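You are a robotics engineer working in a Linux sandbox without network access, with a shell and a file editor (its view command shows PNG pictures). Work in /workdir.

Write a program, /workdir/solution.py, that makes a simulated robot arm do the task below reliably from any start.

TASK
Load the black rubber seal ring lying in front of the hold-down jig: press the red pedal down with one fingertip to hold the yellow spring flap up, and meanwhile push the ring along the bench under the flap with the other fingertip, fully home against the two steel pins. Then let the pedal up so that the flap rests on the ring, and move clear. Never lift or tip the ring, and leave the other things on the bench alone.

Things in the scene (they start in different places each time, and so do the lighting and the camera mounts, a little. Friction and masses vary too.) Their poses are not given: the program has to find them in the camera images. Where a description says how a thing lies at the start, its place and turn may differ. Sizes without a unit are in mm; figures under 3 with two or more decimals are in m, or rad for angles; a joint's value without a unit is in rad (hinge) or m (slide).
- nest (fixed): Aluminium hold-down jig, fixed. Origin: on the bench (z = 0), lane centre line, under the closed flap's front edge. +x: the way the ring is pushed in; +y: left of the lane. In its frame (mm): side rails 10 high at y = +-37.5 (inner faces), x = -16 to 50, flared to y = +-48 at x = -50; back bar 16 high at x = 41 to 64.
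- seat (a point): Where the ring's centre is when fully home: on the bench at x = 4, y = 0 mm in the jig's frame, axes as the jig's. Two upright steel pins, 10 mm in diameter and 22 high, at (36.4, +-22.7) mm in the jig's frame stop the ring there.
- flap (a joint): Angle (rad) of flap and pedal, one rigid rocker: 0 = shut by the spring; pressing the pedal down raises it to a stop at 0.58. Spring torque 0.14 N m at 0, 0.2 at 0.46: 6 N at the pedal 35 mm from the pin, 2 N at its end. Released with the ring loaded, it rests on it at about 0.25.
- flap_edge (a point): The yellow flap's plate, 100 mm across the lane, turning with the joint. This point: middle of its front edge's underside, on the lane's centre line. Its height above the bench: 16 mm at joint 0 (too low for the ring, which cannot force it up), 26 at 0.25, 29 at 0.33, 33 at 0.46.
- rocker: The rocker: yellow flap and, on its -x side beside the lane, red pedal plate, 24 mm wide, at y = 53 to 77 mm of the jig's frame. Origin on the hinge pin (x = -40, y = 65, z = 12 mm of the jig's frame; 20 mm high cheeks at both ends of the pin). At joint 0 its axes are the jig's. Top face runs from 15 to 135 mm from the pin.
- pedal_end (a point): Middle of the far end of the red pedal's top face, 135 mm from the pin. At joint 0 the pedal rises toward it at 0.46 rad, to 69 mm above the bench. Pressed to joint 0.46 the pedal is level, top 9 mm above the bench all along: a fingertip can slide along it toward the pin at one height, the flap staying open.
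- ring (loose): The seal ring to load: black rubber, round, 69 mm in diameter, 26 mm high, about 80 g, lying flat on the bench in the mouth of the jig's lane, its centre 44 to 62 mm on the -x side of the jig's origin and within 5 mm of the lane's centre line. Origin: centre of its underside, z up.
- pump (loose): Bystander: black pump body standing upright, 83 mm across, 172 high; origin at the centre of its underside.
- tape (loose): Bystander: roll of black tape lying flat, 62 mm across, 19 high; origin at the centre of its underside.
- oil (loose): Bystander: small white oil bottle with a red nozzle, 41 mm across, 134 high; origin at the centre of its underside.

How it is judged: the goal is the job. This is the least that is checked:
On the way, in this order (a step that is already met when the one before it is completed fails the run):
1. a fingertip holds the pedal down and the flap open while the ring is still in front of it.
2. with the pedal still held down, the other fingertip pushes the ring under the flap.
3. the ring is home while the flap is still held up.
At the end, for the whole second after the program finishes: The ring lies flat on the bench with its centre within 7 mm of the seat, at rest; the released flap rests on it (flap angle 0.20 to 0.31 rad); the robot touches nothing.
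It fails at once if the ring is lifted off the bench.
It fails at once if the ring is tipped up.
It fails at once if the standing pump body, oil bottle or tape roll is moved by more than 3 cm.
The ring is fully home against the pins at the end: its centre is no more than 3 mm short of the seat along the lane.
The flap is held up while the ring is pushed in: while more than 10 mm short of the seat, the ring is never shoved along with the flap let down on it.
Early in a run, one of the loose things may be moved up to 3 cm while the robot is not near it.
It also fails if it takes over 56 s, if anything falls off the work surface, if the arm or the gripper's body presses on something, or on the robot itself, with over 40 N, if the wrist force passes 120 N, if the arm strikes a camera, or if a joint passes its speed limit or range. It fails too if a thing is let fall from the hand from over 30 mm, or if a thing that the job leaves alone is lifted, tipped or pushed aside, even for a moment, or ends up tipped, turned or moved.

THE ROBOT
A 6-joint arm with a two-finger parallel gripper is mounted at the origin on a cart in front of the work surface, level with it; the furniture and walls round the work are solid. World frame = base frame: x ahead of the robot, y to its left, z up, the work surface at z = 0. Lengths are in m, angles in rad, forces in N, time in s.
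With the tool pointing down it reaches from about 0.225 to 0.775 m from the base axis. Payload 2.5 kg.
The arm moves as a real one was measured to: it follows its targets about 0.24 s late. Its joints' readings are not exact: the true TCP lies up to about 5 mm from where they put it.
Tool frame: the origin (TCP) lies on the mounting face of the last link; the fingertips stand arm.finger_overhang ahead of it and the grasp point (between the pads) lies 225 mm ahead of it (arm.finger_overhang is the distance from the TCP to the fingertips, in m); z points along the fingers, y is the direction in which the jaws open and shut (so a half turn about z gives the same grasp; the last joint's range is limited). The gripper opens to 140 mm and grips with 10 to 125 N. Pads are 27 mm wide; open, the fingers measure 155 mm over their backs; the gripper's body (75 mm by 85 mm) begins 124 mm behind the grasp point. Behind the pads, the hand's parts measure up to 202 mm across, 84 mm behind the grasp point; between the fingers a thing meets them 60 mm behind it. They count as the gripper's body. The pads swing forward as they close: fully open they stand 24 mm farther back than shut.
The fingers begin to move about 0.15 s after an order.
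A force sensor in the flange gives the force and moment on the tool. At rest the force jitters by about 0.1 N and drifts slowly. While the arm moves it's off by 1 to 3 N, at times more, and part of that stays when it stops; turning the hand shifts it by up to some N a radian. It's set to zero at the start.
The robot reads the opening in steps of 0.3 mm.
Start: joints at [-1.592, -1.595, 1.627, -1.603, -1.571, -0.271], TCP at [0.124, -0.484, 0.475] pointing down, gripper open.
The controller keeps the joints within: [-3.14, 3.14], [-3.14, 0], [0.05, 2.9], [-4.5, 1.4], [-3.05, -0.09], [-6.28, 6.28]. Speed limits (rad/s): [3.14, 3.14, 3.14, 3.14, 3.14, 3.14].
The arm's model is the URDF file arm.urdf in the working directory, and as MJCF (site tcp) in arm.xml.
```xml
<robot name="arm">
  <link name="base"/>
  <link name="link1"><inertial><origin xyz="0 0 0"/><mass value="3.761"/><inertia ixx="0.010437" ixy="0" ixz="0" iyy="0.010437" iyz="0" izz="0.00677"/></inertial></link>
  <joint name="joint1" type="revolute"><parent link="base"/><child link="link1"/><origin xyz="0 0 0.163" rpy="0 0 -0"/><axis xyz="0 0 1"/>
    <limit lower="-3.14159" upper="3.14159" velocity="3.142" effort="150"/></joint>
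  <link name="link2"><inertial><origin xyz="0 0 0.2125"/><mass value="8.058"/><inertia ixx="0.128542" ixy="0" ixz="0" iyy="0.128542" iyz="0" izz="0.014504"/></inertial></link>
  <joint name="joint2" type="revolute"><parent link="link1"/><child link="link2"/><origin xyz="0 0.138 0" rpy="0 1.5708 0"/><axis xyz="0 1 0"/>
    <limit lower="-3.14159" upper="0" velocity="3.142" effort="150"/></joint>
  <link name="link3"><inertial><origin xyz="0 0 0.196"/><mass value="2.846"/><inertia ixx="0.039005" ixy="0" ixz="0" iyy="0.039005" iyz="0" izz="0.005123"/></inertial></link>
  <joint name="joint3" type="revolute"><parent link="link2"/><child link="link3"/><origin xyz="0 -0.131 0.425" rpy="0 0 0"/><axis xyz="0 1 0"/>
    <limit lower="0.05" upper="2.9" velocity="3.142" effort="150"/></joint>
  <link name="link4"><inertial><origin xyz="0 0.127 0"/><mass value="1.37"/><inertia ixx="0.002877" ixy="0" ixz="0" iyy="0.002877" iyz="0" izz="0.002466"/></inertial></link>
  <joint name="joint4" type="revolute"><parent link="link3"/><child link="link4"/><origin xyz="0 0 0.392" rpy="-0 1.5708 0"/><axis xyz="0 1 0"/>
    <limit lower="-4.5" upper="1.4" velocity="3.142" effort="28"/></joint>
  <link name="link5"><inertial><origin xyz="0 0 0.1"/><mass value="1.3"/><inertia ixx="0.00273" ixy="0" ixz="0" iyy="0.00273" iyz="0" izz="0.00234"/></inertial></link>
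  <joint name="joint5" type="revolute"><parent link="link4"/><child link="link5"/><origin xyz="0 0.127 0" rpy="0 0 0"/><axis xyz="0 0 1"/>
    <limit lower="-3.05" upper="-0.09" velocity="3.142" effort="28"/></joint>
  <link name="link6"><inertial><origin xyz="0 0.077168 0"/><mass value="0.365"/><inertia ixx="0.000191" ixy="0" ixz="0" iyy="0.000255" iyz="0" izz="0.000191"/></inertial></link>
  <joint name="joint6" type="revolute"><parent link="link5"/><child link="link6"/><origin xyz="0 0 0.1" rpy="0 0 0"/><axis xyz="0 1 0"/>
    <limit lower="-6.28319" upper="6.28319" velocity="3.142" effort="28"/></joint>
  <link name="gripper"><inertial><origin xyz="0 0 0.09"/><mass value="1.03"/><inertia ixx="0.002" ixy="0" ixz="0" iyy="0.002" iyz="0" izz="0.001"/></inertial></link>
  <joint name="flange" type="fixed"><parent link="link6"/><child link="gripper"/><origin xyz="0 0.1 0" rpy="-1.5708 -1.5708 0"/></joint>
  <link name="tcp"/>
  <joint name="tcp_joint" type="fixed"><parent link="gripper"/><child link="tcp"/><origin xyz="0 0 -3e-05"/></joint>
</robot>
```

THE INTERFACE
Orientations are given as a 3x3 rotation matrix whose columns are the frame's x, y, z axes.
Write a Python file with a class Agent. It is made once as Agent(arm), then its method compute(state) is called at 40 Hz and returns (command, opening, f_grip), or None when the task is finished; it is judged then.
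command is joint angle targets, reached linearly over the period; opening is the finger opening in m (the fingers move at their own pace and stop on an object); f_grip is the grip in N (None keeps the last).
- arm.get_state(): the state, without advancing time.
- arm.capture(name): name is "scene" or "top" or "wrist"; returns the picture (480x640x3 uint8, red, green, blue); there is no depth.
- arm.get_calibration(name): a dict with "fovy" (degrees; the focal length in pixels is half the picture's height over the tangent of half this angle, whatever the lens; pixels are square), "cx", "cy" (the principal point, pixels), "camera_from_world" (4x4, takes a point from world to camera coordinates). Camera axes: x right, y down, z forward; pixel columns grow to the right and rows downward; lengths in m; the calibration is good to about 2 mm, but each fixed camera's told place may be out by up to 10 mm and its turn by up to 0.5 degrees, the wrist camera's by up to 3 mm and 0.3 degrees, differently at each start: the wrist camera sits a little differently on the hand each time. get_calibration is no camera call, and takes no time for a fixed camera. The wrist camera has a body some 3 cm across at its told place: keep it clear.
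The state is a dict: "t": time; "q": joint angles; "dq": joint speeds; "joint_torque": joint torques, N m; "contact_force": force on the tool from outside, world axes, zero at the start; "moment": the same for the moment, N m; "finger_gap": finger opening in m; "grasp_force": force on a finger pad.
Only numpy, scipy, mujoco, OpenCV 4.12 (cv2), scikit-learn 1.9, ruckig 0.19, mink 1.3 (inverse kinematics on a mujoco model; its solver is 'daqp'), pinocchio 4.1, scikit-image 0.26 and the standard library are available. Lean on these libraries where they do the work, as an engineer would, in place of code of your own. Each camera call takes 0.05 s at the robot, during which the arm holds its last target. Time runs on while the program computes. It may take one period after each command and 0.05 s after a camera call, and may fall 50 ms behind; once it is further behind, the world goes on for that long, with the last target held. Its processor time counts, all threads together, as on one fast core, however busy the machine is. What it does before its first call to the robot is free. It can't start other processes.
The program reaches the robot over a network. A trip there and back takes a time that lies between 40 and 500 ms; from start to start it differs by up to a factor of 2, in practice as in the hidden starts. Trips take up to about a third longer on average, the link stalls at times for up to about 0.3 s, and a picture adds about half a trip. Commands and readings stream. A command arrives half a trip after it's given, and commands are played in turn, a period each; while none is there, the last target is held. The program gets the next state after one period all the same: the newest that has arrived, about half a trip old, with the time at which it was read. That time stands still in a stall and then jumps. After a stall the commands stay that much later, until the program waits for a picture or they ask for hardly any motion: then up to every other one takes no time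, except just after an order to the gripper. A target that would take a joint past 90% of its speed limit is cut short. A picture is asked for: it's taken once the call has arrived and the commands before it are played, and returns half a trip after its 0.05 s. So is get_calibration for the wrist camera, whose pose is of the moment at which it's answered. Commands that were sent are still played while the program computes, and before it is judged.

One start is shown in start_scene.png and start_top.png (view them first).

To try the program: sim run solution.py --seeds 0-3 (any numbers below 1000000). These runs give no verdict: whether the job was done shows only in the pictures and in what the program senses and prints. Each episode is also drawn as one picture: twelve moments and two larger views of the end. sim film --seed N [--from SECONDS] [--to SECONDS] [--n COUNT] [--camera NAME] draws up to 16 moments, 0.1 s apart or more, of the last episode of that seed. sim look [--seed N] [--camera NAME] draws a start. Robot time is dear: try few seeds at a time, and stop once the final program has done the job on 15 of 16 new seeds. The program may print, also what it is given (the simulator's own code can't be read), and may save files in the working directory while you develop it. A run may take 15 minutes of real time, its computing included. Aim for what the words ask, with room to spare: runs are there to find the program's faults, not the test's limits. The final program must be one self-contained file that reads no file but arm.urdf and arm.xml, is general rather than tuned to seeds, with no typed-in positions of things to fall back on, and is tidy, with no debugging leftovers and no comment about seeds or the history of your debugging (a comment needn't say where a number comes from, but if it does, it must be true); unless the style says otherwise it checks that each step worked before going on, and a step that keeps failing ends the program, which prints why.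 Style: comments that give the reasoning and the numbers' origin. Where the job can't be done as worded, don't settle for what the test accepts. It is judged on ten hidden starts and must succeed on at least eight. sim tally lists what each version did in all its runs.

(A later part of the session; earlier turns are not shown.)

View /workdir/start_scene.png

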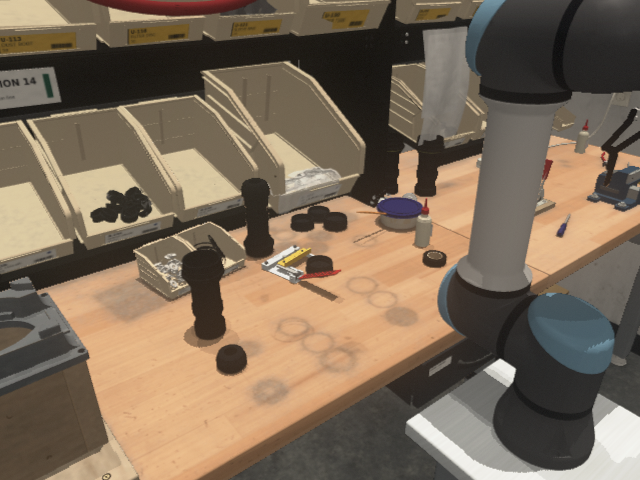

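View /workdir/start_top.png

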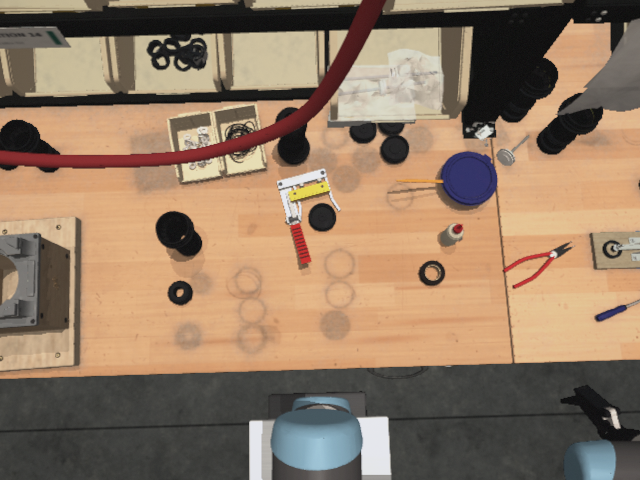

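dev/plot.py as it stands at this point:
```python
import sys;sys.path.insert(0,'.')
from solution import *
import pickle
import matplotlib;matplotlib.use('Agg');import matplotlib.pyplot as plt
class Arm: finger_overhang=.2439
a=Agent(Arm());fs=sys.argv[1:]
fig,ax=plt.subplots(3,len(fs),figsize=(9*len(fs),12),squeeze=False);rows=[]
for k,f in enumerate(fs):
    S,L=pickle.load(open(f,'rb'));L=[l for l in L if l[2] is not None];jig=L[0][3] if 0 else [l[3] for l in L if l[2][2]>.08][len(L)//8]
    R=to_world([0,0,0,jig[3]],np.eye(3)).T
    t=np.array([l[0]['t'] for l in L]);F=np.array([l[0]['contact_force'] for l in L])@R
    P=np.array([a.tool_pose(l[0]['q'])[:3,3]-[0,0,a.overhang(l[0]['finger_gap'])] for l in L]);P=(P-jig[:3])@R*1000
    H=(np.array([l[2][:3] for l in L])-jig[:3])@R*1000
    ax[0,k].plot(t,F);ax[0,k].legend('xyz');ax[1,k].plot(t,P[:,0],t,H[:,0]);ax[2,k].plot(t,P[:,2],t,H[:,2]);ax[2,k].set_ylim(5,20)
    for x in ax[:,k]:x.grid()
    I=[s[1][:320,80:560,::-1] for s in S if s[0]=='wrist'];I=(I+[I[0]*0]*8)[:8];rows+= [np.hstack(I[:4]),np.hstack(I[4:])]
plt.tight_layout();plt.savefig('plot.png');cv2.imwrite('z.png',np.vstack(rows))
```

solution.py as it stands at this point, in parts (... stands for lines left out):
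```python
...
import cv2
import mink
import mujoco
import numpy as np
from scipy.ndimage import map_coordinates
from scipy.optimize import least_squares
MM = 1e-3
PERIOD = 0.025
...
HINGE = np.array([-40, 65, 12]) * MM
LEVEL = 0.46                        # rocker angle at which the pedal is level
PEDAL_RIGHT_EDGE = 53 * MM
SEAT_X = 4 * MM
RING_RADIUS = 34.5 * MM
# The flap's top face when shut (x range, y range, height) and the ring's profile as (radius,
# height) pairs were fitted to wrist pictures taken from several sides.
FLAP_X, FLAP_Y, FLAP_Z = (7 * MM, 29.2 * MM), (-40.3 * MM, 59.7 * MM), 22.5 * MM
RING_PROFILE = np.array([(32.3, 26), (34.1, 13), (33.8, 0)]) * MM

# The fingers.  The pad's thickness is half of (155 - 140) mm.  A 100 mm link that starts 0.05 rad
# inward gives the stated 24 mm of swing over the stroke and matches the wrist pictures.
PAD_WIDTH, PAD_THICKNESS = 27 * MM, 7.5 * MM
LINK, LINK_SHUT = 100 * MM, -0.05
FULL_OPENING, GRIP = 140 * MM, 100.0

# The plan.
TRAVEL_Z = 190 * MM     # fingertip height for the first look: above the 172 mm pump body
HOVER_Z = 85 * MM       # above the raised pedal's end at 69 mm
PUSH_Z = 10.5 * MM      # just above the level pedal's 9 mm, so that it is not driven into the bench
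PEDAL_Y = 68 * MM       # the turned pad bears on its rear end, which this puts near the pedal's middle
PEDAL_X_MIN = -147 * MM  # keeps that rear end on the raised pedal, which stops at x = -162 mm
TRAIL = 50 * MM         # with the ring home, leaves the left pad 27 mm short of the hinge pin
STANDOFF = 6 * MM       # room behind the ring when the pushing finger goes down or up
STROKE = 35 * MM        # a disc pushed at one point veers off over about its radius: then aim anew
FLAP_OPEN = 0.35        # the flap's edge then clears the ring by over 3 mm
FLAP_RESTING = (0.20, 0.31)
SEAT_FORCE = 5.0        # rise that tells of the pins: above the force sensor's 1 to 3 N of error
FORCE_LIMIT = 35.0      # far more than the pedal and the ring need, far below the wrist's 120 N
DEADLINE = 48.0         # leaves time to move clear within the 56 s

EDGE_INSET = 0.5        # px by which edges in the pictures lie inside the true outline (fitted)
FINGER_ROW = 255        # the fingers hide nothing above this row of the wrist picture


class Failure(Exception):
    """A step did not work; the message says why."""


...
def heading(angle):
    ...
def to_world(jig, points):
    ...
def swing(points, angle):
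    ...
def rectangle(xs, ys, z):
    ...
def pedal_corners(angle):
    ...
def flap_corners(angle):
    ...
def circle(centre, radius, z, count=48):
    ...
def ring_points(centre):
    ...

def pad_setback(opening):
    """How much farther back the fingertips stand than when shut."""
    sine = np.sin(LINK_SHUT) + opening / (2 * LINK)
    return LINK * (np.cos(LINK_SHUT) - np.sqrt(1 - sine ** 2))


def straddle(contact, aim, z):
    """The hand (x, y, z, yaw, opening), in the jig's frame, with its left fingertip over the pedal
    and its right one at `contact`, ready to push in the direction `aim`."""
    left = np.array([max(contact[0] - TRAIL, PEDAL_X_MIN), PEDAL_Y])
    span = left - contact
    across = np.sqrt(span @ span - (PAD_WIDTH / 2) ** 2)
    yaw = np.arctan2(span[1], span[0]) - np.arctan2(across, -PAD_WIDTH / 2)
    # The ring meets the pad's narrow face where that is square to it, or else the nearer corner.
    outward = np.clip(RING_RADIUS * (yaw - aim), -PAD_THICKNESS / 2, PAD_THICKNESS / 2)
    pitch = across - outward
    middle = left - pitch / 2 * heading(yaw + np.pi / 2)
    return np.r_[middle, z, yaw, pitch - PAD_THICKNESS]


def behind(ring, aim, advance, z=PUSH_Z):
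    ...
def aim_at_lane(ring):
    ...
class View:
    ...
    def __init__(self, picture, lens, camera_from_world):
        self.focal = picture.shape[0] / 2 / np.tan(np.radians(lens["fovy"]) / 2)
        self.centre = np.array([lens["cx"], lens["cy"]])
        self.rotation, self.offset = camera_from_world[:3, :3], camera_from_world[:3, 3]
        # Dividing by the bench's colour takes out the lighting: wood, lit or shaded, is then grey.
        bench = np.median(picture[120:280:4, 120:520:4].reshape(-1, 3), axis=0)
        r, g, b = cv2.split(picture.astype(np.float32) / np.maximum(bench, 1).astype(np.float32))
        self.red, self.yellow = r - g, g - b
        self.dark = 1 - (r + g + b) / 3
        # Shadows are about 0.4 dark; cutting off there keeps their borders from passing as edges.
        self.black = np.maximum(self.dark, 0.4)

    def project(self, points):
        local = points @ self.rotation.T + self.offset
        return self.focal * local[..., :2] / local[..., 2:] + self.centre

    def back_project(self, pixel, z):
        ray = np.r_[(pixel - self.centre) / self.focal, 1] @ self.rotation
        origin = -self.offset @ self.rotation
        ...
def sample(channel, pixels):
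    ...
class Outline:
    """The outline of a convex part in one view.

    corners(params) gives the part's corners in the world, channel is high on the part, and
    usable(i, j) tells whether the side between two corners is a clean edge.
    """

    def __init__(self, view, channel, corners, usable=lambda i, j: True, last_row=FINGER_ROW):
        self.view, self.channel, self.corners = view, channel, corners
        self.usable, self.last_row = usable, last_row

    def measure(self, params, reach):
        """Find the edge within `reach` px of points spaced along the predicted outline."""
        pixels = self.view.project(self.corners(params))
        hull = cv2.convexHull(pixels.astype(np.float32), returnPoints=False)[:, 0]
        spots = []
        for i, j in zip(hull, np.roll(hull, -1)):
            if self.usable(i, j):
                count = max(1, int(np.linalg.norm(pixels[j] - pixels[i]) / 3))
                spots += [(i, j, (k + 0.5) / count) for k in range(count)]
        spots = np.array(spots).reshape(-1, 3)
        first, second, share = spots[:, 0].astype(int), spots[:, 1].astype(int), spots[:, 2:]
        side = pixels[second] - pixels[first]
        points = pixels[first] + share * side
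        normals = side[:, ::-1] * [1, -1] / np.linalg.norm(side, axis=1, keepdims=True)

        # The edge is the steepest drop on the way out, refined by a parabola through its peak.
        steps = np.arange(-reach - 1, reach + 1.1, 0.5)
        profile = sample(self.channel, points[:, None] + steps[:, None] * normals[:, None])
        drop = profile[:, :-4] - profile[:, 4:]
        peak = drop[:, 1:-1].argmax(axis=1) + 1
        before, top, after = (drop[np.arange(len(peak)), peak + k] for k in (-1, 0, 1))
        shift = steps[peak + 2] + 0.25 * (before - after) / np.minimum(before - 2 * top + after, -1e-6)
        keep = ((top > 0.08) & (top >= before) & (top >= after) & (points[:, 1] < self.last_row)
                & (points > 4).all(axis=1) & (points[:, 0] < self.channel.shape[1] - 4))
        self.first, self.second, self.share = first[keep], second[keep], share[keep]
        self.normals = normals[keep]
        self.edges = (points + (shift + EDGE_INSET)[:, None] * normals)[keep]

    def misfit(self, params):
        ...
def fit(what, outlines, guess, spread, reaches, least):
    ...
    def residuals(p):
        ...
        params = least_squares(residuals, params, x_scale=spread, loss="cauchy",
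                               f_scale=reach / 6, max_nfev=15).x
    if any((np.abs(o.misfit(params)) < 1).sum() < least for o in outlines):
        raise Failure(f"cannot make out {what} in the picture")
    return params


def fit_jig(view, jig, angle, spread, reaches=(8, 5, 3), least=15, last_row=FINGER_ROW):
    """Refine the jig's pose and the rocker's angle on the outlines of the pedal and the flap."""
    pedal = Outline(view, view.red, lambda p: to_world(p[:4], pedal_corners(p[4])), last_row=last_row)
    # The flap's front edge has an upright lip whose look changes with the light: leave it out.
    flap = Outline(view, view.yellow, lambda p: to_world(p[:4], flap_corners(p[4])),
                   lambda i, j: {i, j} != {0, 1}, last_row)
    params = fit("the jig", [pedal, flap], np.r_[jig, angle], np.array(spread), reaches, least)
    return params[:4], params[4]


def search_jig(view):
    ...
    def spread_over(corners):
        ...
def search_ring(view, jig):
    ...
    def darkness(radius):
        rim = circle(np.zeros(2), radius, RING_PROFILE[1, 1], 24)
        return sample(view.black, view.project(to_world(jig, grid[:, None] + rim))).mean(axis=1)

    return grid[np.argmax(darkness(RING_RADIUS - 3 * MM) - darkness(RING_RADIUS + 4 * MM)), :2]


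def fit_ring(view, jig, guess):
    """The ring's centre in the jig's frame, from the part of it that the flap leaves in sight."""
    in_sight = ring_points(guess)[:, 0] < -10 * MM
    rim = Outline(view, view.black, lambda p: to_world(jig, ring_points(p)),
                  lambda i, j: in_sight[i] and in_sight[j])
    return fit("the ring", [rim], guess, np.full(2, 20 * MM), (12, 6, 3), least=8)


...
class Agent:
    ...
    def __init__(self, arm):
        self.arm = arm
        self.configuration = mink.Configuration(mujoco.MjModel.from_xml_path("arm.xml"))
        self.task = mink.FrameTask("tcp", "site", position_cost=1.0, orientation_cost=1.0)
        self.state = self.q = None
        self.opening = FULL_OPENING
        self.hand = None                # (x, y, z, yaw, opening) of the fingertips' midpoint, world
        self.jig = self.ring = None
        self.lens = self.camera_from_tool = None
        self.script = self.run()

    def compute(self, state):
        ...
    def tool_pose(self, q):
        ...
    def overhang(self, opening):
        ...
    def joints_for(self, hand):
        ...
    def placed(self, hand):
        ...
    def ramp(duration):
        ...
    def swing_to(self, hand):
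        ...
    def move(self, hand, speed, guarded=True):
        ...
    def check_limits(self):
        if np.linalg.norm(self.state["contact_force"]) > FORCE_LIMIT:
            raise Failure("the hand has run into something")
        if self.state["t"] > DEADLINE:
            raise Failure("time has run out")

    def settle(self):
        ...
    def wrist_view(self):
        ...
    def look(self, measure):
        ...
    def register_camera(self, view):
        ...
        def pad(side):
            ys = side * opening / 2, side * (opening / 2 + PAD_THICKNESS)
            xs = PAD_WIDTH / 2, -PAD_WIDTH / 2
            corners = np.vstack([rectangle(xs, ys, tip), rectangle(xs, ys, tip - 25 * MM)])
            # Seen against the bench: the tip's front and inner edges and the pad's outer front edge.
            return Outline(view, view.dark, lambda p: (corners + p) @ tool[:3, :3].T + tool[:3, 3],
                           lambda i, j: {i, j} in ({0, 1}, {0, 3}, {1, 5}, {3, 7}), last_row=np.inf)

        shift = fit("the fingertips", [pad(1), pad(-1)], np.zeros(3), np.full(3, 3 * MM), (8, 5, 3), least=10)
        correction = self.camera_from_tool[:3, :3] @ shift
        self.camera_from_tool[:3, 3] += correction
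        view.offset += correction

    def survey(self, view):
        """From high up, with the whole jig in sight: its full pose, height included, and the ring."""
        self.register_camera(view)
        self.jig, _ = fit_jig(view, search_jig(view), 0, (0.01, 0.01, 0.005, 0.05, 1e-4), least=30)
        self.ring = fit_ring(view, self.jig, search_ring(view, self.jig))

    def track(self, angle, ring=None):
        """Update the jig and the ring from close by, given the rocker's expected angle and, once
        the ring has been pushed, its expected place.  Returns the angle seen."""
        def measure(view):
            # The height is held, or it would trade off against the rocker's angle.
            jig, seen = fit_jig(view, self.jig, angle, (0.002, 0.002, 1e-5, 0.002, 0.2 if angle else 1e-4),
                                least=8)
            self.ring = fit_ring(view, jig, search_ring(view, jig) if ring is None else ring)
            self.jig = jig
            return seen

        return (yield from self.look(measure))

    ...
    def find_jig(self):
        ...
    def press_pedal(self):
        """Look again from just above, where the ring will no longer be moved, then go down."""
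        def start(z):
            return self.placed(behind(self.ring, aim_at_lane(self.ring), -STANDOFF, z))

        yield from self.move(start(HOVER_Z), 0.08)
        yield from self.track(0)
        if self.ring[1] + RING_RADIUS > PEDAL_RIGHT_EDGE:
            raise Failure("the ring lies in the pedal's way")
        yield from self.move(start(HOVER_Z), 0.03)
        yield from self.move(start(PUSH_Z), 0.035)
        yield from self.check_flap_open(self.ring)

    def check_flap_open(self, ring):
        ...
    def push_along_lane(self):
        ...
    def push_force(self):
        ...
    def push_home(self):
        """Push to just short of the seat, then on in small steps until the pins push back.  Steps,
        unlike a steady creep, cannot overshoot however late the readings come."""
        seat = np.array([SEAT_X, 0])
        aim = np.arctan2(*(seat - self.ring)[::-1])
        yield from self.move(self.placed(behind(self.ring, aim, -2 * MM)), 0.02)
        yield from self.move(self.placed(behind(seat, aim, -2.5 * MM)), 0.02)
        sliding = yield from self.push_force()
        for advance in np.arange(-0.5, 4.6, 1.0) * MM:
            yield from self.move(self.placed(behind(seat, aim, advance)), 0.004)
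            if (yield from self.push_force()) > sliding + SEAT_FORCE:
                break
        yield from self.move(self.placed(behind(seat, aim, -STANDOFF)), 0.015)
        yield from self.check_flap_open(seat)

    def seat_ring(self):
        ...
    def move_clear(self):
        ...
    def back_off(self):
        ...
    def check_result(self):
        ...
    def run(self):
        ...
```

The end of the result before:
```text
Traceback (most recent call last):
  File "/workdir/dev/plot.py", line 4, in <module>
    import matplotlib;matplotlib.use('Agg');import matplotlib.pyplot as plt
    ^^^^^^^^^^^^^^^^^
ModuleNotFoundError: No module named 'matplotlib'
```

```bash
cd /workdir; cat > dev/plot.py <<'E'
import sys;sys.path.insert(0,'.')
from solution import *
import pickle
np.set_printoptions(precision=1,suppress=True,linewidth=160)
class Arm: finger_overhang=.2439
a=Agent(Arm());step=int(sys.argv[1]);fs=sys.argv[2:];rows=[]
for k,f in enumerate(fs):
    S,L=pickle.load(open(f,'rb'));L=[l for l in L if l[2] is not None];jig=next(l[3] for l in L if l[2][2]<.07)
    R=to_world([0,0,0,jig[3]],np.eye(3)).T
    t=np.array([l[0]['t'] for l in L]);F=np.array([l[0]['contact_force'] for l in L])@R
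    P=np.array([a.tool_pose(l[0]['q'])[:3,3]-[0,0,a.overhang(l[0]['finger_gap'])] for l in L]);P=(P-jig[:3])@R*1000
    H=(np.array([l[2][:3] for l in L])-jig[:3])@R*1000
    i0=np.argmax(P[:,2]<80);print(f)
    if step:
      for i in range(i0,len(L),step):
        if P[i,2]<80:print('%.2f'%t[i],P[i],H[i],F[i]-F[i0],'M',(L[i][0]['moment']-L[i0][0]['moment'])@R*1000)
    I=[s[1][:320,80:560,::-1] for s in S if s[0]=='wrist'];I=(I+[I[0]*0]*8)[:8];rows+= [np.hstack(I[:4]),np.hstack(I[4:])]
cv2.imwrite('z.png',np.vstack(rows))
E
python3 dev/plot.py 8 dev/r_147955.pkl dev/r_200760.pkl
```

View /workdir/z.png

```text
dev/r_147955.pkl
6.53 [-127.7   32.1   79.2] [-127.8   32.1   64.9] [0. 0. 0.] M [0. 0. 0.]
6.72 [-127.7   32.1   71.6] [-127.8   32.1   52.6] [-0.6 -0.2  0.4] M [-2.1 -0.9  1.5]
6.92 [-127.7   32.1   61.2] [-127.8   32.1   39.7] [-1.3  1.   1.3] M [ 71.2 261.8  26.6]
7.12 [-127.7   32.1   49.5] [-127.8   32.1   27.9] [-1.7  1.7  2.1] M [ 72.8 339.9  27.5]
7.33 [-127.7   32.1   36.6] [-127.8   32.1   18.7] [-2.   0.1  1.9] M [ 79.7 443.6  42.5]
7.53 [-127.7   32.1   25.7] [-127.8   32.1   13. ] [-2.3  0.4  1.4] M [ 72.1 516.7  48.4]
7.72 [-127.8   32.1   17.6] [-127.8   32.1   10.7] [-1.6 -0.   1.8] M [ -6.9 586.   61.7]
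7.92 [-127.8   32.1   12.9] [-127.8   32.1   10.5] [-2.4 -0.2  1.7] M [-33.6 665.4  66. ]
8.12 [-127.8   32.1   11.1] [-127.8   32.1   10.5] [-2.2  0.1  2.2] M [ -9.5 641.3  75. ]
8.50 [-127.8   32.1   10.5] [-127.6   32.1   10.5] [-1.8  0.2  2.3] M [ 11.6 638.9  82.8]
8.70 [-127.8   32.1   10.5] [-124.3   32.2   10.5] [-2.5  0.3  2.2] M [ 20.9 710.   82. ]
8.90 [-126.3   32.2   10.5] [-123.8   32.2   10.5] [-2.9  0.5  2. ] M [102.5 743.2  98.6]
9.09 [-124.7   32.2   10.5] [-120.6   32.2   10.5] [-2.9  0.3  1.6] M [100.  809.1  86.6]
9.30 [-122.8   32.2   10.5] [-113.7   32.3   10.5] [-2.7  0.9  1.9] M [ 98.5 814.4  93. ]
9.50 [-118.3   32.2   10.5] [-104.6   32.4   10.5] [-3.3  0.5  1.6] M [116.3 930.3  93.4]
9.69 [-111.3   32.3   10.5] [-96.3  32.4  10.5] [-2.7  0.6  2.2] M [126.  965.1 105.4]
9.90 [-102.5   32.4   10.5] [-91.2  32.5  10.5] [-4.1  0.5  2. ] M [ 132.7 1102.6  126.6]
10.09 [-95.6  32.4  10.5] [-89.7  32.5  10.5] [-3.5  0.4  2.6] M [ 145.4 1202.5  130.3]
10.30 [-91.5  32.5  10.5] [-89.7  32.5  10.5] [-3.9  0.1  2.9] M [ 143.1 1296.1  131.9]
10.50 [-90.2  32.5  10.5] [-89.7  32.5  10.5] [-4.2  0.5  3.2] M [ 139.6 1317.2  145.1]
10.87 [-89.9  32.5  10.5] [-90.6  32.2  10.5] [-4.5  0.6  2.9] M [ 143.4 1362.1  150.6]
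11.07 [-90.   32.4  10.5] [-94.2  30.9  10.5] [-2.7  0.8  3. ] M [251.1 815.7  91.5]
11.28 [-92.1  31.5  11. ] [-93.6  30.9  10.5] [2.4 0.9 2.2] M [ 208.6 -896.6 -119.8]
11.47 [-93.4  31.1  10.9] [-90.6  31.   10.5] [2.7 1.2 2.5] M [ 460.2 -923.6 -125. ]
11.67 [-92.6  31.   10.6] [-84.9  31.1  10.5] [-3.8  0.8  2.4] M [ 424.8 1144.7  116.1]
11.88 [-88.8  31.   10.5] [-77.5  31.2  10.5] [-4.8  0.5  3.2] M [ 190.3 1365.7  139.7]
12.07 [-82.7  31.1  10.5] [-70.6  31.3  10.5] [-4.5  0.5  2.9] M [ 185.9 1498.9  160.6]
12.28 [-75.8  31.2  10.5] [-65.8  31.4  10.5] [-5.4  0.8  3.8] M [ 211.6 1695.9  191.1]
12.47 [-69.7  31.3  10.5] [-63.9  31.5  10.5] [-6.4  0.7  4.8] M [ 234.3 1920.3  218.7]
12.68 [-65.9  31.4  10.4] [-63.7  31.5  10.5] [-6.5  1.   5.9] M [ 257.1 2114.2  237.7]
12.87 [-64.4  31.5  10.5] [-63.7  31.5  10.5] [-7.   0.6  5.3] M [ 233.7 2207.6  250.5]
13.07 [-64.   31.5  10.5] [-63.7  31.5  10.5] [-6.9  0.8  5.4] M [ 229.7 2169.   236.5]
13.28 [-64.   31.5  10.5] [-63.2  31.5  10.5] [-7.4  0.4  5.5] M [ 232.5 2266.4  254.8]
13.47 [-63.8  31.5  10.4] [-61.9  31.5  10.5] [-7.1  0.5  5.5] M [ 229.  2163.9  252.5]
13.68 [-63.   31.5  10.5] [-61.7  31.5  10.5] [-7.2  0.4  5.7] M [ 274.9 2309.7  249.3]
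13.87 [-62.2  31.5  10.5] [-61.7  31.5  10.5] [-6.9  0.8  5.4] M [ 277.6 2349.2  265.7]
14.07 [-62.   31.5  10.5] [-61.7  31.5  10.5] [-7.2  0.9  5.6] M [ 270.  2352.5  264.8]
14.28 [-62.   31.5  10.5] [-60.8  31.5  10.5] [-7.6  0.9  5.5] M [ 258.5 2471.5  283.1]
14.47 [-61.5  31.5  10.5] [-60.7  31.5  10.5] [-7.5  1.   5.2] M [ 283.1 2370.8  267.1]
14.67 [-61.1  31.5  10.5] [-60.7  31.5  10.5] [-7.4  0.8  5.7] M [ 292.3 2423.3  273.6]
14.87 [-61.   31.5  10.5] [-59.9  31.5  10.5] [-7.9  0.9  5.6] M [ 276.1 2499.4  288.9]
15.07 [-60.7  31.5  10.5] [-59.7  31.5  10.5] [-7.5  0.8  5.7] M [ 295.5 2365.7  264.4]
15.28 [-60.2  31.6  10.5] [-59.7  31.5  10.5] [-8.   0.9  5.7] M [ 295.  2496.4  283.4]
15.47 [-60.   31.6  10.5] [-59.5  31.5  10.5] [-8.1  0.4  5.8] M [ 297.2 2545.8  291. ]
15.68 [-60.   31.6  10.4] [-58.7  31.6  10.5] [-8.7  0.4  6.1] M [ 279.4 2725.8  304.7]
15.88 [-59.5  31.6  10.5] [-58.6  31.6  10.5] [-8.2  0.6  5.9] M [ 310.7 2547.7  289.2]
16.07 [-59.1  31.6  10.5] [-57.7  31.6  10.5] [-8.4  0.7  6. ] M [ 305.7 2577.5  289.4]
16.27 [-58.6  31.6  10.5] [-57.7  31.6  10.5] [-8.4  0.8  6.3] M [ 321.  2610.6  292.7]
16.48 [-58.2  31.6  10.5] [-57.7  31.6  10.5] [-8.7  0.6  6.4] M [ 309.4 2646.9  300.2]
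16.68 [-58.   31.6  10.5] [-57.4  31.6  10.5] [-9.1  0.6  6.4] M [ 308.9 2779.1  316. ]
16.87 [-58.   31.6  10.5] [-56.7  31.6  10.5] [-9.2  0.5  6.6] M [ 300.8 2874.6  322.1]
17.07 [-57.5  31.6  10.5] [-57.   31.6  10.5] [-9.2  0.7  6.6] M [ 339.4 2794.9  296.7]
17.27 [-57.2  31.6  10.4] [-60.6  31.5  10.5] [-10.    0.8   7.3] M [ 341.8 3130.   289. ]
17.47 [-57.8  31.6  10.6] [-65.7  31.4  10.5] [-3.9  0.9  6.3] M [ 391.3 1203.1  136. ]
17.68 [-61.1  31.5  11.2] [-67.2  31.4  10.5] [4.3 0.7 4. ] M [  219.2 -1528.5  -156.8]
17.87 [-64.8  31.4  11.2] [-67.2  31.4  10.5] [5.  0.5 4.2] M [  135.9 -1405.1  -145.8]
18.07 [-66.4  31.4  11.1] [-67.2  31.4  10.5] [4.3 0.8 3.9] M [  139.9 -1360.6  -148. ]
18.49 [-66.9  31.3  11.1] [-67.2  31.4  10.6] [4.3 0.4 3.8] M [  135.4 -1427.5  -148.1]
18.68 [-66.9  31.3  11.1] [-67.2  31.4  12.4] [4.4 0.2 3.5] M [  124.5 -1443.1  -149.6]
18.89 [-66.9  31.4  11.8] [-67.2  31.4  16.6] [3.8 0.1 3.4] M [  123.5 -1306.6  -127.8]
19.09 [-66.9  31.3  14.4] [-67.2  31.4  22. ] [ 3.7 -0.1  2.5] M [   85.3 -1261.6  -138.8]
19.28 [-66.9  31.3  18.6] [-67.2  31.4  26.8] [4.2 0.1 1.7] M [   45.6 -1260.   -134.9]
19.48 [-67.1  31.4  23.4] [-67.2  31.4  29.5] [-0.7 -0.2 -1. ] M [-3.7 32.3 -4.4]
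19.69 [-67.2  31.4  27.3] [-67.2  31.4  30. ] [-1.   0.3 -0.3] M [-1.3 13.4  7.9]
19.88 [-67.2  31.4  29.2] [-67.2  31.4  34.1] [-0.3  0.2 -0.9] M [-1.7 19.  -6.3]
20.08 [-67.2  31.4  30.9] [-67.2  31.4  52.2] [-0.9  0.6 -1.1] M [-3.1  7.7 -0.7]
20.28 [-67.2  31.4  39.9] [-67.2  31.4  77.8] [-0.5  0.9 -1.3] M [ 2.8 12.6  7.8]
20.49 [-67.   31.3  60.5] [-67.2  31.4  95.9] [-0.2  0.4 -1.4] M [13.5 11.6 -5.3]
dev/r_200760.pkl
6.33 [-122.3   34.2   79.7] [-122.3   34.2   66.3] [0. 0. 0.] M [0. 0. 0.]
6.53 [-122.3   34.2   72.7] [-122.3   34.2   54.2] [ 0.7 -0.2  0.4] M [ 6.8 -7.2 -2.9]
6.73 [-122.2   34.2   62.7] [-122.3   34.2   41.3] [0.  0.4 1.3] M [ 64.8 192.5   4.1]
6.92 [-122.2   34.2   51.1] [-122.3   34.2   29.2] [-0.7  0.1  2.7] M [ 71.3 261.9  27.6]
7.13 [-122.2   34.2   38.1] [-122.3   34.2   19.6] [-0.6  0.3  2.2] M [ 64.3 366.2  23.5]
7.33 [-122.3   34.2   26.9] [-122.3   34.2   13.5] [-2.   0.4  1.4] M [ 76.7 457.2  35.5]
7.53 [-122.3   34.2   18.4] [-122.3   34.2   10.9] [-1.5 -0.3  2.2] M [ 67.9 540.4  44. ]
7.73 [-122.4   34.2   13.3] [-122.3   34.2   10.5] [-1.8 -0.1  1.5] M [ 79.8 523.9  37.7]
7.93 [-122.3   34.2   11.2] [-122.3   34.2   10.5] [-1.9 -0.4  2.4] M [ 83.9 479.   59.3]
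8.13 [-122.3   34.2   10.7] [-122.3   34.2   10.5] [-1.8 -0.   2.7] M [ 81.7 460.7  53.5]
8.51 [-122.3   34.2   10.6] [-119.4   34.4   10.5] [-2.  -0.2  2.4] M [ 79.9 505.1  56.2]
8.70 [-121.3   34.3   10.5] [-118.7   34.4   10.5] [-2.5 -0.2  2.4] M [ 86.9 725.7  72. ]
8.91 [-119.6   34.4   10.5] [-115.2   34.3   10.5] [-2.6 -0.1  2.4] M [ 87.6 738.2  84.6]
9.10 [-117.8   34.4   10.5] [-107.6   34.2   10.5] [-2.9  0.   2.4] M [ 92.6 766.7  85.9]
9.31 [-112.7   34.3   10.5] [-98.5  34.   10.5] [-3.1  0.   2.5] M [108.6 872.7  83.4]
9.51 [-104.9   34.2   10.6] [-91.8  33.9  10.5] [-3.6 -0.8  2.4] M [134.7 940.1  82.1]
9.62 [-100.4   34.1   10.6] [-89.4  33.8  10.5] [-3.7 -0.1  2.7] M [136.3 980.9  92.6]
9.91 [-92.1  33.9  10.5] [-89.3  33.8  10.5] [-3.8 -0.4  3. ] M [ 170.7 1120.6  115.9]
10.11 [-90.1  33.9  10.5] [-89.3  33.8  10.5] [-4.  -0.   3.1] M [ 177.5 1169.   116.3]
10.56 [-89.5  33.9  10.5] [-89.4  33.9  10.5] [-4.3  0.   3.3] M [ 164.  1293.1  122.2]
10.76 [-89.5  33.9  10.5] [-93.1  34.2  10.5] [-4.   0.1  3. ] M [ 173.4 1146.4  117.9]
10.96 [-90.9  34.1  10.9] [-92.9  34.2  10.5] [2.4 1.4 3.6] M [ 799.7 -839.8 -117.9]
11.16 [-92.3  34.2  11. ] [-90.5  34.1  10.5] [2.7 0.4 3.7] M [  272.1 -1043.9  -116.2]
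11.36 [-91.8  34.1  10.9] [-85.1  34.   10.5] [-1.4 -0.6  3.5] M [ 75.9 293.7  30.3]
11.56 [-88.7  34.1  10.5] [-77.9  33.8  10.5] [-4.  -0.1  3.4] M [ 122.7 1166.7  124.1]
11.76 [-82.9  34.   10.6] [-71.   33.6  10.5] [-4.1  0.7  4.3] M [ 163.9 1329.   141.8]
11.96 [-76.1  33.8  10.6] [-66.3  33.5  10.5] [-5.1  0.3  5.1] M [ 199.7 1512.9  156.4]
12.15 [-70.5  33.7  10.6] [-64.5  33.4  10.5] [-11.2   0.4  10.8] M [ 361.2 3693.3  408.8]
12.36 [-66.7  33.7  10.6] [-64.5  33.4  10.5] [-15.3   0.1  15.3] M [ 555.1 5128.4  574.9]
12.55 [-65.5  33.7  10.6] [-64.5  33.4  10.5] [-16.9  -0.6  16.6] M [ 608.8 5706.8  620.8]
12.76 [-65.2  33.7  10.7] [-64.5  33.4  10.5] [-17.8  -0.6  17.5] M [ 616.9 5930.6  653.6]
12.96 [-65.1  33.7  10.6] [-63.7  33.4  10.5] [-17.8  -0.5  17.6] M [ 601.8 6068.4  674.4]
13.16 [-64.9  33.7  10.6] [-62.5  33.4  10.5] [-21.1  -1.   19.9] M [ 543.2 7025.6  769.9]
13.36 [-64.2  33.7  10.5] [-62.5  33.4  10.5] [-28.4  -2.2  26.4] M [ 389.3 9656.2 1084.3]
13.56 [-63.5  33.8  10.6] [-62.5  33.4  10.5] [-24.7  -1.   23.2] M [ 616.4 8315.7  922.9]
13.75 [-63.4  33.7  10.6] [-62.5  33.4  10.5] [-25.7  -1.   24.2] M [ 595.7 8660.1  957.8]
13.95 [-63.4  33.7  10.6] [-62.5  33.4  10.5] [-25.9  -1.1  24. ] M [ 592.8 8730.   970.6]
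14.15 [-63.4  33.8  10.6] [-62.5  33.4  10.5] [-25.9  -1.1  24.1] M [ 592.4 8740.4  978.4]
14.36 [-63.4  33.8  10.6] [-62.5  33.4  10.5] [-25.9  -1.2  24.4] M [ 586.6 8742.6  979.2]
14.56 [-63.4  33.8  10.6] [-62.5  33.4  10.5] [-25.6  -1.2  24.1] M [ 589.3 8740.2  966.2]
14.76 [-63.4  33.8  10.6] [-62.5  33.4  10.5] [-25.8  -1.3  24.1] M [ 591.5 8750.8  980.3]
14.96 [-63.4  33.8  10.6] [-62.5  33.4  10.5] [-26.   -1.1  24.1] M [ 593.5 8748.   973.9]
15.16 [-63.4  33.8  10.6] [-62.5  33.4  10.5] [-26.   -1.   24.2] M [ 594.3 8751.1  978.9]
15.35 [-63.4  33.8  10.6] [-62.5  33.4  10.5] [-26.1  -1.1  23.9] M [ 590.8 8745.4  979.2]
15.56 [-63.4  33.7  10.6] [-62.5  33.4  10.5] [-26.1  -1.2  24.2] M [ 578.6 8749.7  976.1]
15.76 [-63.4  33.7  10.6] [-62.5  33.4  10.5] [-25.9  -1.   24.3] M [ 593.  8745.9  980.9]
15.96 [-63.4  33.8  10.6] [-63.4  33.4  10.5] [-25.9  -0.9  24.3] M [ 593.  8743.5  972. ]
16.16 [-63.6  33.7  10.6] [-67.9  33.4  10.5] [-23.4  -0.6  22. ] M [ 644.1 7838.7  872.1]
16.36 [-65.5  33.6  10.8] [-68.5  33.4  10.6] [-2.5  2.2  5.8] M [988.7 751.7  64.6]
16.55 [-67.2  33.5  11.5] [-68.5  33.4  12.1] [5.2 2.3 6.3] M [ 1056.1 -1699.5  -211.9]
16.76 [-67.9  33.4  12. ] [-68.5  33.4  16.2] [3.9 0.9 4.9] M [  639.9 -1450.7  -178.5]
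16.96 [-68.2  33.4  14.1] [-68.5  33.4  21.7] [2.9 0.9 3.3] M [ 368.6 -990.5 -115.2]
17.16 [-68.2  33.4  16.6] [-68.5  33.4  26.6] [2.5 0.6 2.8] M [  358.4 -1080.2  -131.6]
17.36 [-68.2  33.4  20.8] [-68.5  33.4  29.4] [2.6 0.9 2.5] M [  240.5 -1062.3  -123. ]
17.56 [-68.4  33.3  25.1] [-68.5  33.4  30. ] [-0.3  0.2 -0.3] M [13.  22.8 -1.8]
17.75 [-68.5  33.4  28.2] [-68.5  33.4  34.1] [-0.6 -0.1 -0.9] M [19.4 -5.6 -1.6]
17.96 [-68.5  33.4  30.2] [-68.5  33.4  52.2] [-0.6 -0.2 -0.7] M [ 13.1 -10.9  -8.1]
18.16 [-68.4  33.3  37.5] [-68.5  33.4  77.8] [ 0.4 -0.1 -0.8] M [  5.5 -16.4   6.5]
18.36 [-68.3  33.3  55.8] [-68.5  33.4  95.9] [-0.2 -0.1 -0.1] M [  9.4 -13.6  -1.7]
18.56 [-68.2  33.3  78.3] [-68.5  33.4 100. ] [-0.6  0.8 -0.5] M [13.8 -9.9 -3. ]
```

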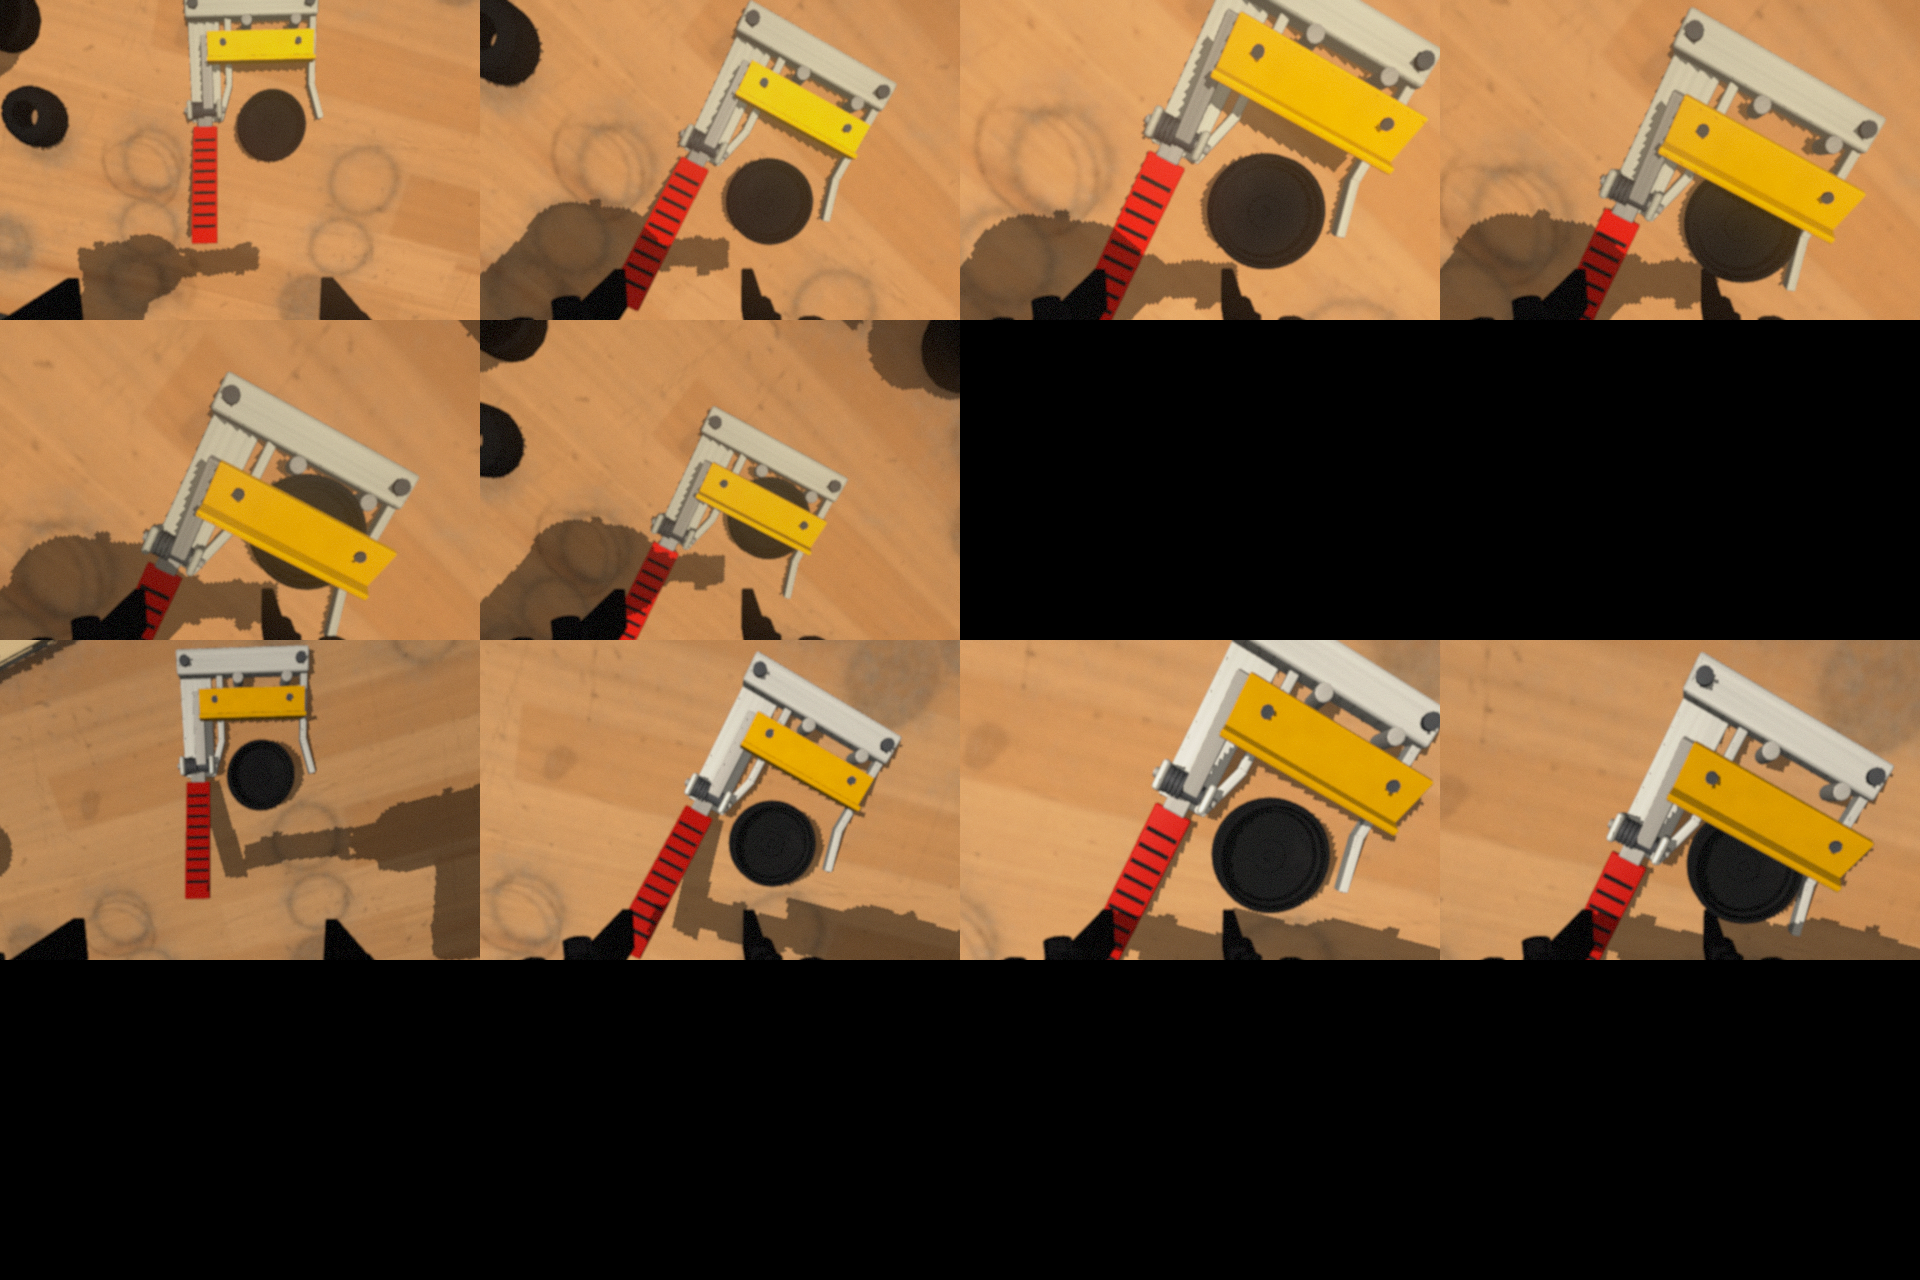

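```bash
cd /workdir; python3 - <<'E'
s=open('solution.py').read()
def rep(a,b):
    global s
    assert s.count(a)==1,a
    s=s.replace(a,b)
rep("PUSH_Z = 10.5 * MM ","PUSH_Z = 13 * MM ")
rep("TRAIL = 50 * MM         # with the ring home, leaves the left pad 27 mm","TRAIL = 56 * MM         # with the ring home, leaves the left pad 33 mm")
rep("FINGER_ROW = 255        # the fingers hide nothing above this row of the wrist picture","KNUCKLE_ROW = 290       # above this row of the wrist picture only the pads hide the bench")
rep('''def straddle(''','''def pad_corners(side, opening, tip, length):
    """The last `length` of a pad in the tool frame: the tip's four corners, then four higher up."""
    xs = PAD_WIDTH / 2, -PAD_WIDTH / 2
    ys = side * opening / 2, side * (opening / 2 + PAD_THICKNESS)
    return np.vstack([rectangle(xs, ys, tip), rectangle(xs, ys, tip - length)])


def straddle(''')
rep('''        self.black = np.maximum(self.dark, 0.4)
''','''        self.black = np.maximum(self.dark, 0.4)
        self.hidden = np.zeros(picture.shape[:2], np.uint8)

    def hide(self, corners):
        """Take no edges from where this convex body, or its blurred border, covers the picture."""
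        hull = cv2.convexHull(np.rint(self.project(corners)).astype(np.int32))
        cv2.fillConvexPoly(self.hidden, hull, 1)
        cv2.polylines(self.hidden, [hull], True, 1, thickness=7)
''')
rep("usable=lambda i, j: True, last_row=FINGER_ROW):","usable=lambda i, j: True):")
rep('''        self.view, self.channel, self.corners = view, channel, corners
        self.usable, self.last_row = usable, last_row
''','''        self.view, self.channel, self.corners, self.usable = view, channel, corners, usable
''')
rep('''        keep = ((top > 0.08) & (top >= before) & (top >= after) & (points[:, 1] < self.last_row)
                & (points > 4).all(axis=1) & (points[:, 0] < self.channel.shape[1] - 4))
''','''        edges = points + (shift + EDGE_INSET)[:, None] * normals
        keep = ((top > 0.08) & (top >= before) & (top >= after)
                & (sample(self.view.hidden, points) == 0) & (sample(self.view.hidden, edges) == 0)
                & ((points > 4) & (points < np.array(self.channel.shape[::-1]) - 4)).all(axis=1))
''')
rep('''        self.normals = normals[keep]
        self.edges = (points + (shift + EDGE_INSET)[:, None] * normals)[keep]
''','''        self.normals, self.edges = normals[keep], edges[keep]
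''')
rep(", least=15, last_row=FINGER_ROW):",", least=15):")
rep(", last_row=last_row)",")")
rep("{0, 1}, last_row)","{0, 1})")
rep('''def fit_ring(view, jig, guess):''','''def fit_ring(view, jig, angle, guess):''')
rep('''    in_sight = ring_points(guess)[:, 0] < -10 * MM
    rim = Outline(view, view.black, lambda p: to_world(jig, ring_points(p)),
                  lambda i, j: in_sight[i] and in_sight[j])
''','''    flap = [rectangle((0, FLAP_X[1]), FLAP_Y, z) - HINGE for z in (16 * MM, LIP_Z)]
    view.hide(to_world(jig, swing(np.vstack(flap), angle)))
    rim = Outline(view, view.black, lambda p: to_world(jig, ring_points(p)))
''')
rep("RING_PROFILE = np","LIP_Z = 26 * MM\nRING_PROFILE = np")
rep('''            ys = side * opening / 2, side * (opening / 2 + PAD_THICKNESS)
            xs = PAD_WIDTH / 2, -PAD_WIDTH / 2
            corners = np.vstack([rectangle(xs, ys, tip), rectangle(xs, ys, tip - 25 * MM)])
''','''            corners = pad_corners(side, opening, tip, 25 * MM)
''')
rep(", last_row=np.inf)",")")
rep('''    def survey(self, view):''','''    def hide_fingers(self, view):
        tool, opening = self.tool_pose(self.state["q"]), self.state["finger_gap"]
        view.hidden[KNUCKLE_ROW:] = 1
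        for side in (1, -1):
            view.hide(pad_corners(side, opening, self.overhang(opening), 65 * MM) @ tool[:3, :3].T + tool[:3, 3])

    def survey(self, view):''')
rep('''        self.register_camera(view)
''','''        self.register_camera(view)
        self.hide_fingers(view)
''')
rep("fit_ring(view, self.jig, search","fit_ring(view, self.jig, 0, search")
rep("fit_ring(view, jig, search","fit_ring(view, jig, seen, search")
rep('''        def measure(view):
''','''        def measure(view):
            self.hide_fingers(view)
''')
rep("np.arange(-0.5, 4.6, 1.0)","np.arange(-0.5, 7, 1.0)")
rep('''        if np.linalg.norm(self.state["contact_force"]) > FORCE_LIMIT:''','''        if np.linalg.norm(self.state["contact_force"] - self.force_zero) > FORCE_LIMIT:''')
rep('''        self.jig = self.ring = None
''','''        self.jig = self.ring = None
        self.force_zero = np.zeros(3)
''')
rep('''        if self.ring[1] + RING''','''        self.force_zero = np.array(self.state["contact_force"])     # turning the hand has shifted it
        if self.ring[1] + RING''')
open('solution.py','w').write(s)
E
cat > dev/touch.py <<'E'

class Agent(Agent):
    def run(s):
        yield from _A.run(s)
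        s.jig=next(l[3] for l in s.log if l[2] is not None and l[2][2]<.07)
        h=lambda z:s.placed(np.array([-.125,-.02,z,.5,.072]))
        yield from s.move(h(.1),.08,False);yield from s.move(h(.006),.06,False);yield from s.settle()
        f0=s.state['contact_force'][2];m0=s.state['moment']
        for z in np.arange(5.5,-4,-.5):
            yield from s.move(h(z*MM),.06,False)
            for _ in range(14):yield
            f=s.state['contact_force'][2]-f0
            zz=(s.tool_pose(s.state['q'])[2,3]-s.overhang(.072)-s.jig[2])*1000
            if f>.8:print('touch',z,round(zz,2),round(f,1),(s.state['moment']-m0)*1000)
            if f>6:break
        yield from s.move(h(.05),.06,False)
E
cat solution.py dev/wrap.py dev/touch.py > dev/w.py; sim run dev/w.py --seeds 2-4
```

```text
seed 2: ran (33.17 s, 0.06 s of it while the program computed)
  peaks (forces smoothed over 0.04 s; joint_speed as a share of its limit): {'wrist_N': 16.52, 'joint_speed': 0.4}
  printed:
    pic top 0.0 0.19 F [ 0.3  -0.02 -0.09]
    pic wrist 2.81 2.98 F [0.09 1.6  0.15]
      fit the fingertips [-2.36  1.16  0.35] [(31, 25), (35, 26)]
      fit the jig [ 634.1   -39.82   -2.3  -220.98    0.  ] [(91, 90), (51, 51)]
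      fit the ring [-49.96   1.37] [(50, 50)]
    pic wrist 5.12 5.28 F [-1.01  2.57  0.59]
      fit the jig [ 633.22  -39.95   -2.3  -221.28    0.  ] [(94, 94), (64, 64)]
      fit the ring [-49.91   1.83] [(52, 52)]
    pic wrist 8.07 8.25 F [-2.71  2.99  2.09]
      fit the jig [ 633.82  -39.43   -2.3  -217.28  444.14] [(97, 90), (102, 102)]
      fit the ring [-51.01   1.93] [(100, 99)]
    pic wrist 10.15 10.41 F [-3.48  3.2   2.31]
      fit the jig [ 633.81  -40.18   -2.3  -217.64  436.42] [(63, 56), (95, 94)]
      fit the ring [-26.68   1.4 ] [(59, 50)]
      force 12.76 4.72 [-4.21  2.97  3.49] gap 0.0
      force 13.63 5.08 [-4.11  3.09  3.63] gap -0.0
      force 14.28 4.8 [-4.12  3.38  3.24] gap -0.1
      force 15.01 4.95 [-4.22  3.57  3.43] gap -0.1
      force 15.71 5.13 [-4.24  3.62  3.75] gap 0.1
      force 16.4 5.14 [-4.35  3.61  3.79] gap 0.1
      force 17.11 7.24 [-7.08  3.57  4.75] gap 0.1
      force 17.53 7.81 [-7.22  3.55  4.73] gap 0.0
      force 17.96 11.11 [-11.1    3.73   6.99] gap -0.0
    pic wrist 19.36 19.68 F [2.53 1.92 2.98]
      fit the jig [ 633.71  -40.49   -2.3  -216.48  414.24] [(38, 30), (90, 78)]
      fit the ring [ 5.62 -0.08] [(59, 54)]
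    pic wrist 22.44 22.62 F [-0.98  2.37 -0.41]
      fit the jig [ 633.89  -40.95   -2.3  -216.76  244.03] [(52, 52), (61, 61)]
      fit the ring [ 6.24 -0.  ] [(31, 29)]
    Loaded: ring -2.2 mm short of the seat, flap resting at 0.24 rad.
    touch 2.5 2.71 4.0 [ 50.42 556.42 -52.39]
    touch 2.0 2.57 12.8 [ 191.39 1923.97 -203.71]
    dev/r_200760.pkl
seed 3: ran (30.61 s, 0.07 s of it while the program computed)
  peaks (forces smoothed over 0.04 s; joint_speed as a share of its limit): {'wrist_N': 17.57, 'joint_speed': 0.4}
  printed:
    pic top 0.0 0.17 F [-0.17  0.11  0.01]
    pic wrist 2.65 2.79 F [-2.14 -0.73 -0.65]
      fit the fingertips [-0.3   0.45 -1.48] [(31, 28), (36, 27)]
      fit the jig [647.61 -34.18  -3.7   77.98  -0.  ] [(92, 90), (51, 51)]
      fit the ring [-59.38  -1.  ] [(50, 50)]
    pic wrist 4.92 5.07 F [-2.83 -0.45  0.03]
      fit the jig [647.12 -34.82  -3.7   77.27  -0.  ] [(96, 96), (66, 66)]
      fit the ring [-59.55  -0.8 ] [(52, 50)]
    pic wrist 7.82 7.97 F [-4.32 -0.66  1.55]
      fit the jig [648.25 -34.46  -3.7   78.02 461.65] [(103, 95), (100, 100)]
      fit the ring [-60.86  -0.94] [(100, 86)]
    pic wrist 10.1 10.25 F [-5.67 -0.8   2.03]
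      fit the jig [648.89 -35.04  -3.7   78.37 471.04] [(58, 53), (98, 98)]
      fit the ring [-29.78   0.55] [(60, 50)]
      force 12.71 6.59 [-6.6  -0.97  2.8 ] gap 0.0
      force 13.65 6.65 [-6.28 -0.68  2.85] gap -0.0
      force 14.08 7.02 [-6.91 -0.61  3.05] gap -0.0
      force 14.83 7.22 [-7.44 -0.82  3.11] gap -0.0
      force 15.55 7.93 [-7.9  -1.1   3.55] gap -0.0
      force 16.3 10.86 [-10.69  -1.79   5.66] gap -0.1
      force 17.03 11.48 [-11.7   -1.69   5.75] gap -0.1
      force 17.76 16.85 [-16.84  -1.57   9.37] gap -0.1
    pic wrist 19.01 19.22 F [ 1.29 -0.27  3.05]
      fit the jig [649.33 -35.57  -3.7   79.13 463.26] [(29, 26), (92, 82)]
      fit the ring [ 3.3  -0.96] [(58, 45)]
    pic wrist 21.97 22.11 F [-2.18 -0.84 -0.44]
      fit the jig [647.79 -36.04  -3.7   78.88 236.91] [(51, 51), (61, 60)]
      fit the ring [ 5.21 -1.  ] [(31, 30)]
    Loaded: ring -1.2 mm short of the seat, flap resting at 0.24 rad.
    touch 4.0 4.14 2.4 [ 46.29 308.93 -25.58]
    touch 3.5 4.01 10.2 [ 232.37 1450.78 -126.88]
    dev/r_82667.pkl
seed 4: ran (32.8 s, 0.05 s of it while the program computed)
  peaks (forces smoothed over 0.04 s; joint_speed as a share of its limit): {'wrist_N': 13.53, 'joint_speed': 0.4}
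  printed:
    pic top 0.0 0.15 F [ 0.09 -0.02  0.12]
    pic wrist 2.77 2.91 F [ 3.72 -1.48  0.3 ]
      fit the fingertips [0.27 0.48 2.25] [(31, 29), (34, 32)]
      fit the jig [ 677.33  -44.63   -1.82 -219.46   -0.  ] [(91, 89), (51, 51)]
      fit the ring [-50.18  -1.32] [(52, 52)]
    pic wrist 5.26 5.48 F [ 6.08 -0.34  0.27]
      fit the jig [ 676.21  -45.66   -1.82 -220.09   -0.  ] [(95, 95), (64, 64)]
      fit the ring [-49.96  -1.11] [(52, 52)]
    pic wrist 8.22 8.36 F [4.67 0.31 1.89]
      fit the jig [ 676.63  -45.5    -1.82 -218.37  425.72] [(100, 98), (102, 102)]
      fit the ring [-50.72  -1.09] [(100, 100)]
    pic wrist 10.21 10.34 F [ 3.57 -0.29  2.26]
      fit the jig [ 676.8   -46.2    -1.82 -218.39  421.3 ] [(65, 62), (95, 95)]
      fit the ring [-26.63  -0.24] [(59, 57)]
      force 12.62 -3.01 [3.18 0.32 3.43] gap 0.1
      force 13.54 -2.92 [3.03 0.4  3.55] gap 0.2
      force 14.22 -3.06 [2.93 0.2  3.63] gap 0.2
      force 14.93 -2.95 [3.08 0.19 3.65] gap 0.2
      force 15.57 -2.77 [ 2.9  -0.06  3.76] gap 0.2
      force 16.22 -2.51 [2.48 0.07 3.5 ] gap -0.1
      force 16.64 -2.34 [ 2.38 -0.24  3.66] gap -0.1
      force 17.43 3.78 [-4.03  0.67  6.87] gap -0.1
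    pic wrist 18.69 18.91 F [ 9.75 -1.8   3.29]
      fit the jig [ 676.55  -46.78   -1.82 -218.46  397.48] [(39, 33), (90, 84)]
      fit the ring [4.97 0.76] [(57, 54)]
    pic wrist 21.64 21.77 F [ 6.17 -0.32 -0.07]
      fit the jig [ 676.52  -46.97   -1.82 -218.2   228.49] [(53, 53), (60, 60)]
      fit the ring [5.6  0.67] [(30, 29)]
    Loaded: ring -1.6 mm short of the seat, flap resting at 0.23 rad.
    touch 2.0 2.23 3.6 [ 54.36 582.64 -59.81]
    touch 1.5 2.1 11.3 [ 164.21 1803.75 -191.27]
    dev/r_378332.pkl
seed 2 drawn, picture: /workdir/pics/film_9_2.png
seed 3 drawn, picture: /workdir/pics/film_9_3.png
seed 4 drawn, picture: /workdir/pics/film_9_4.png
3 run
```

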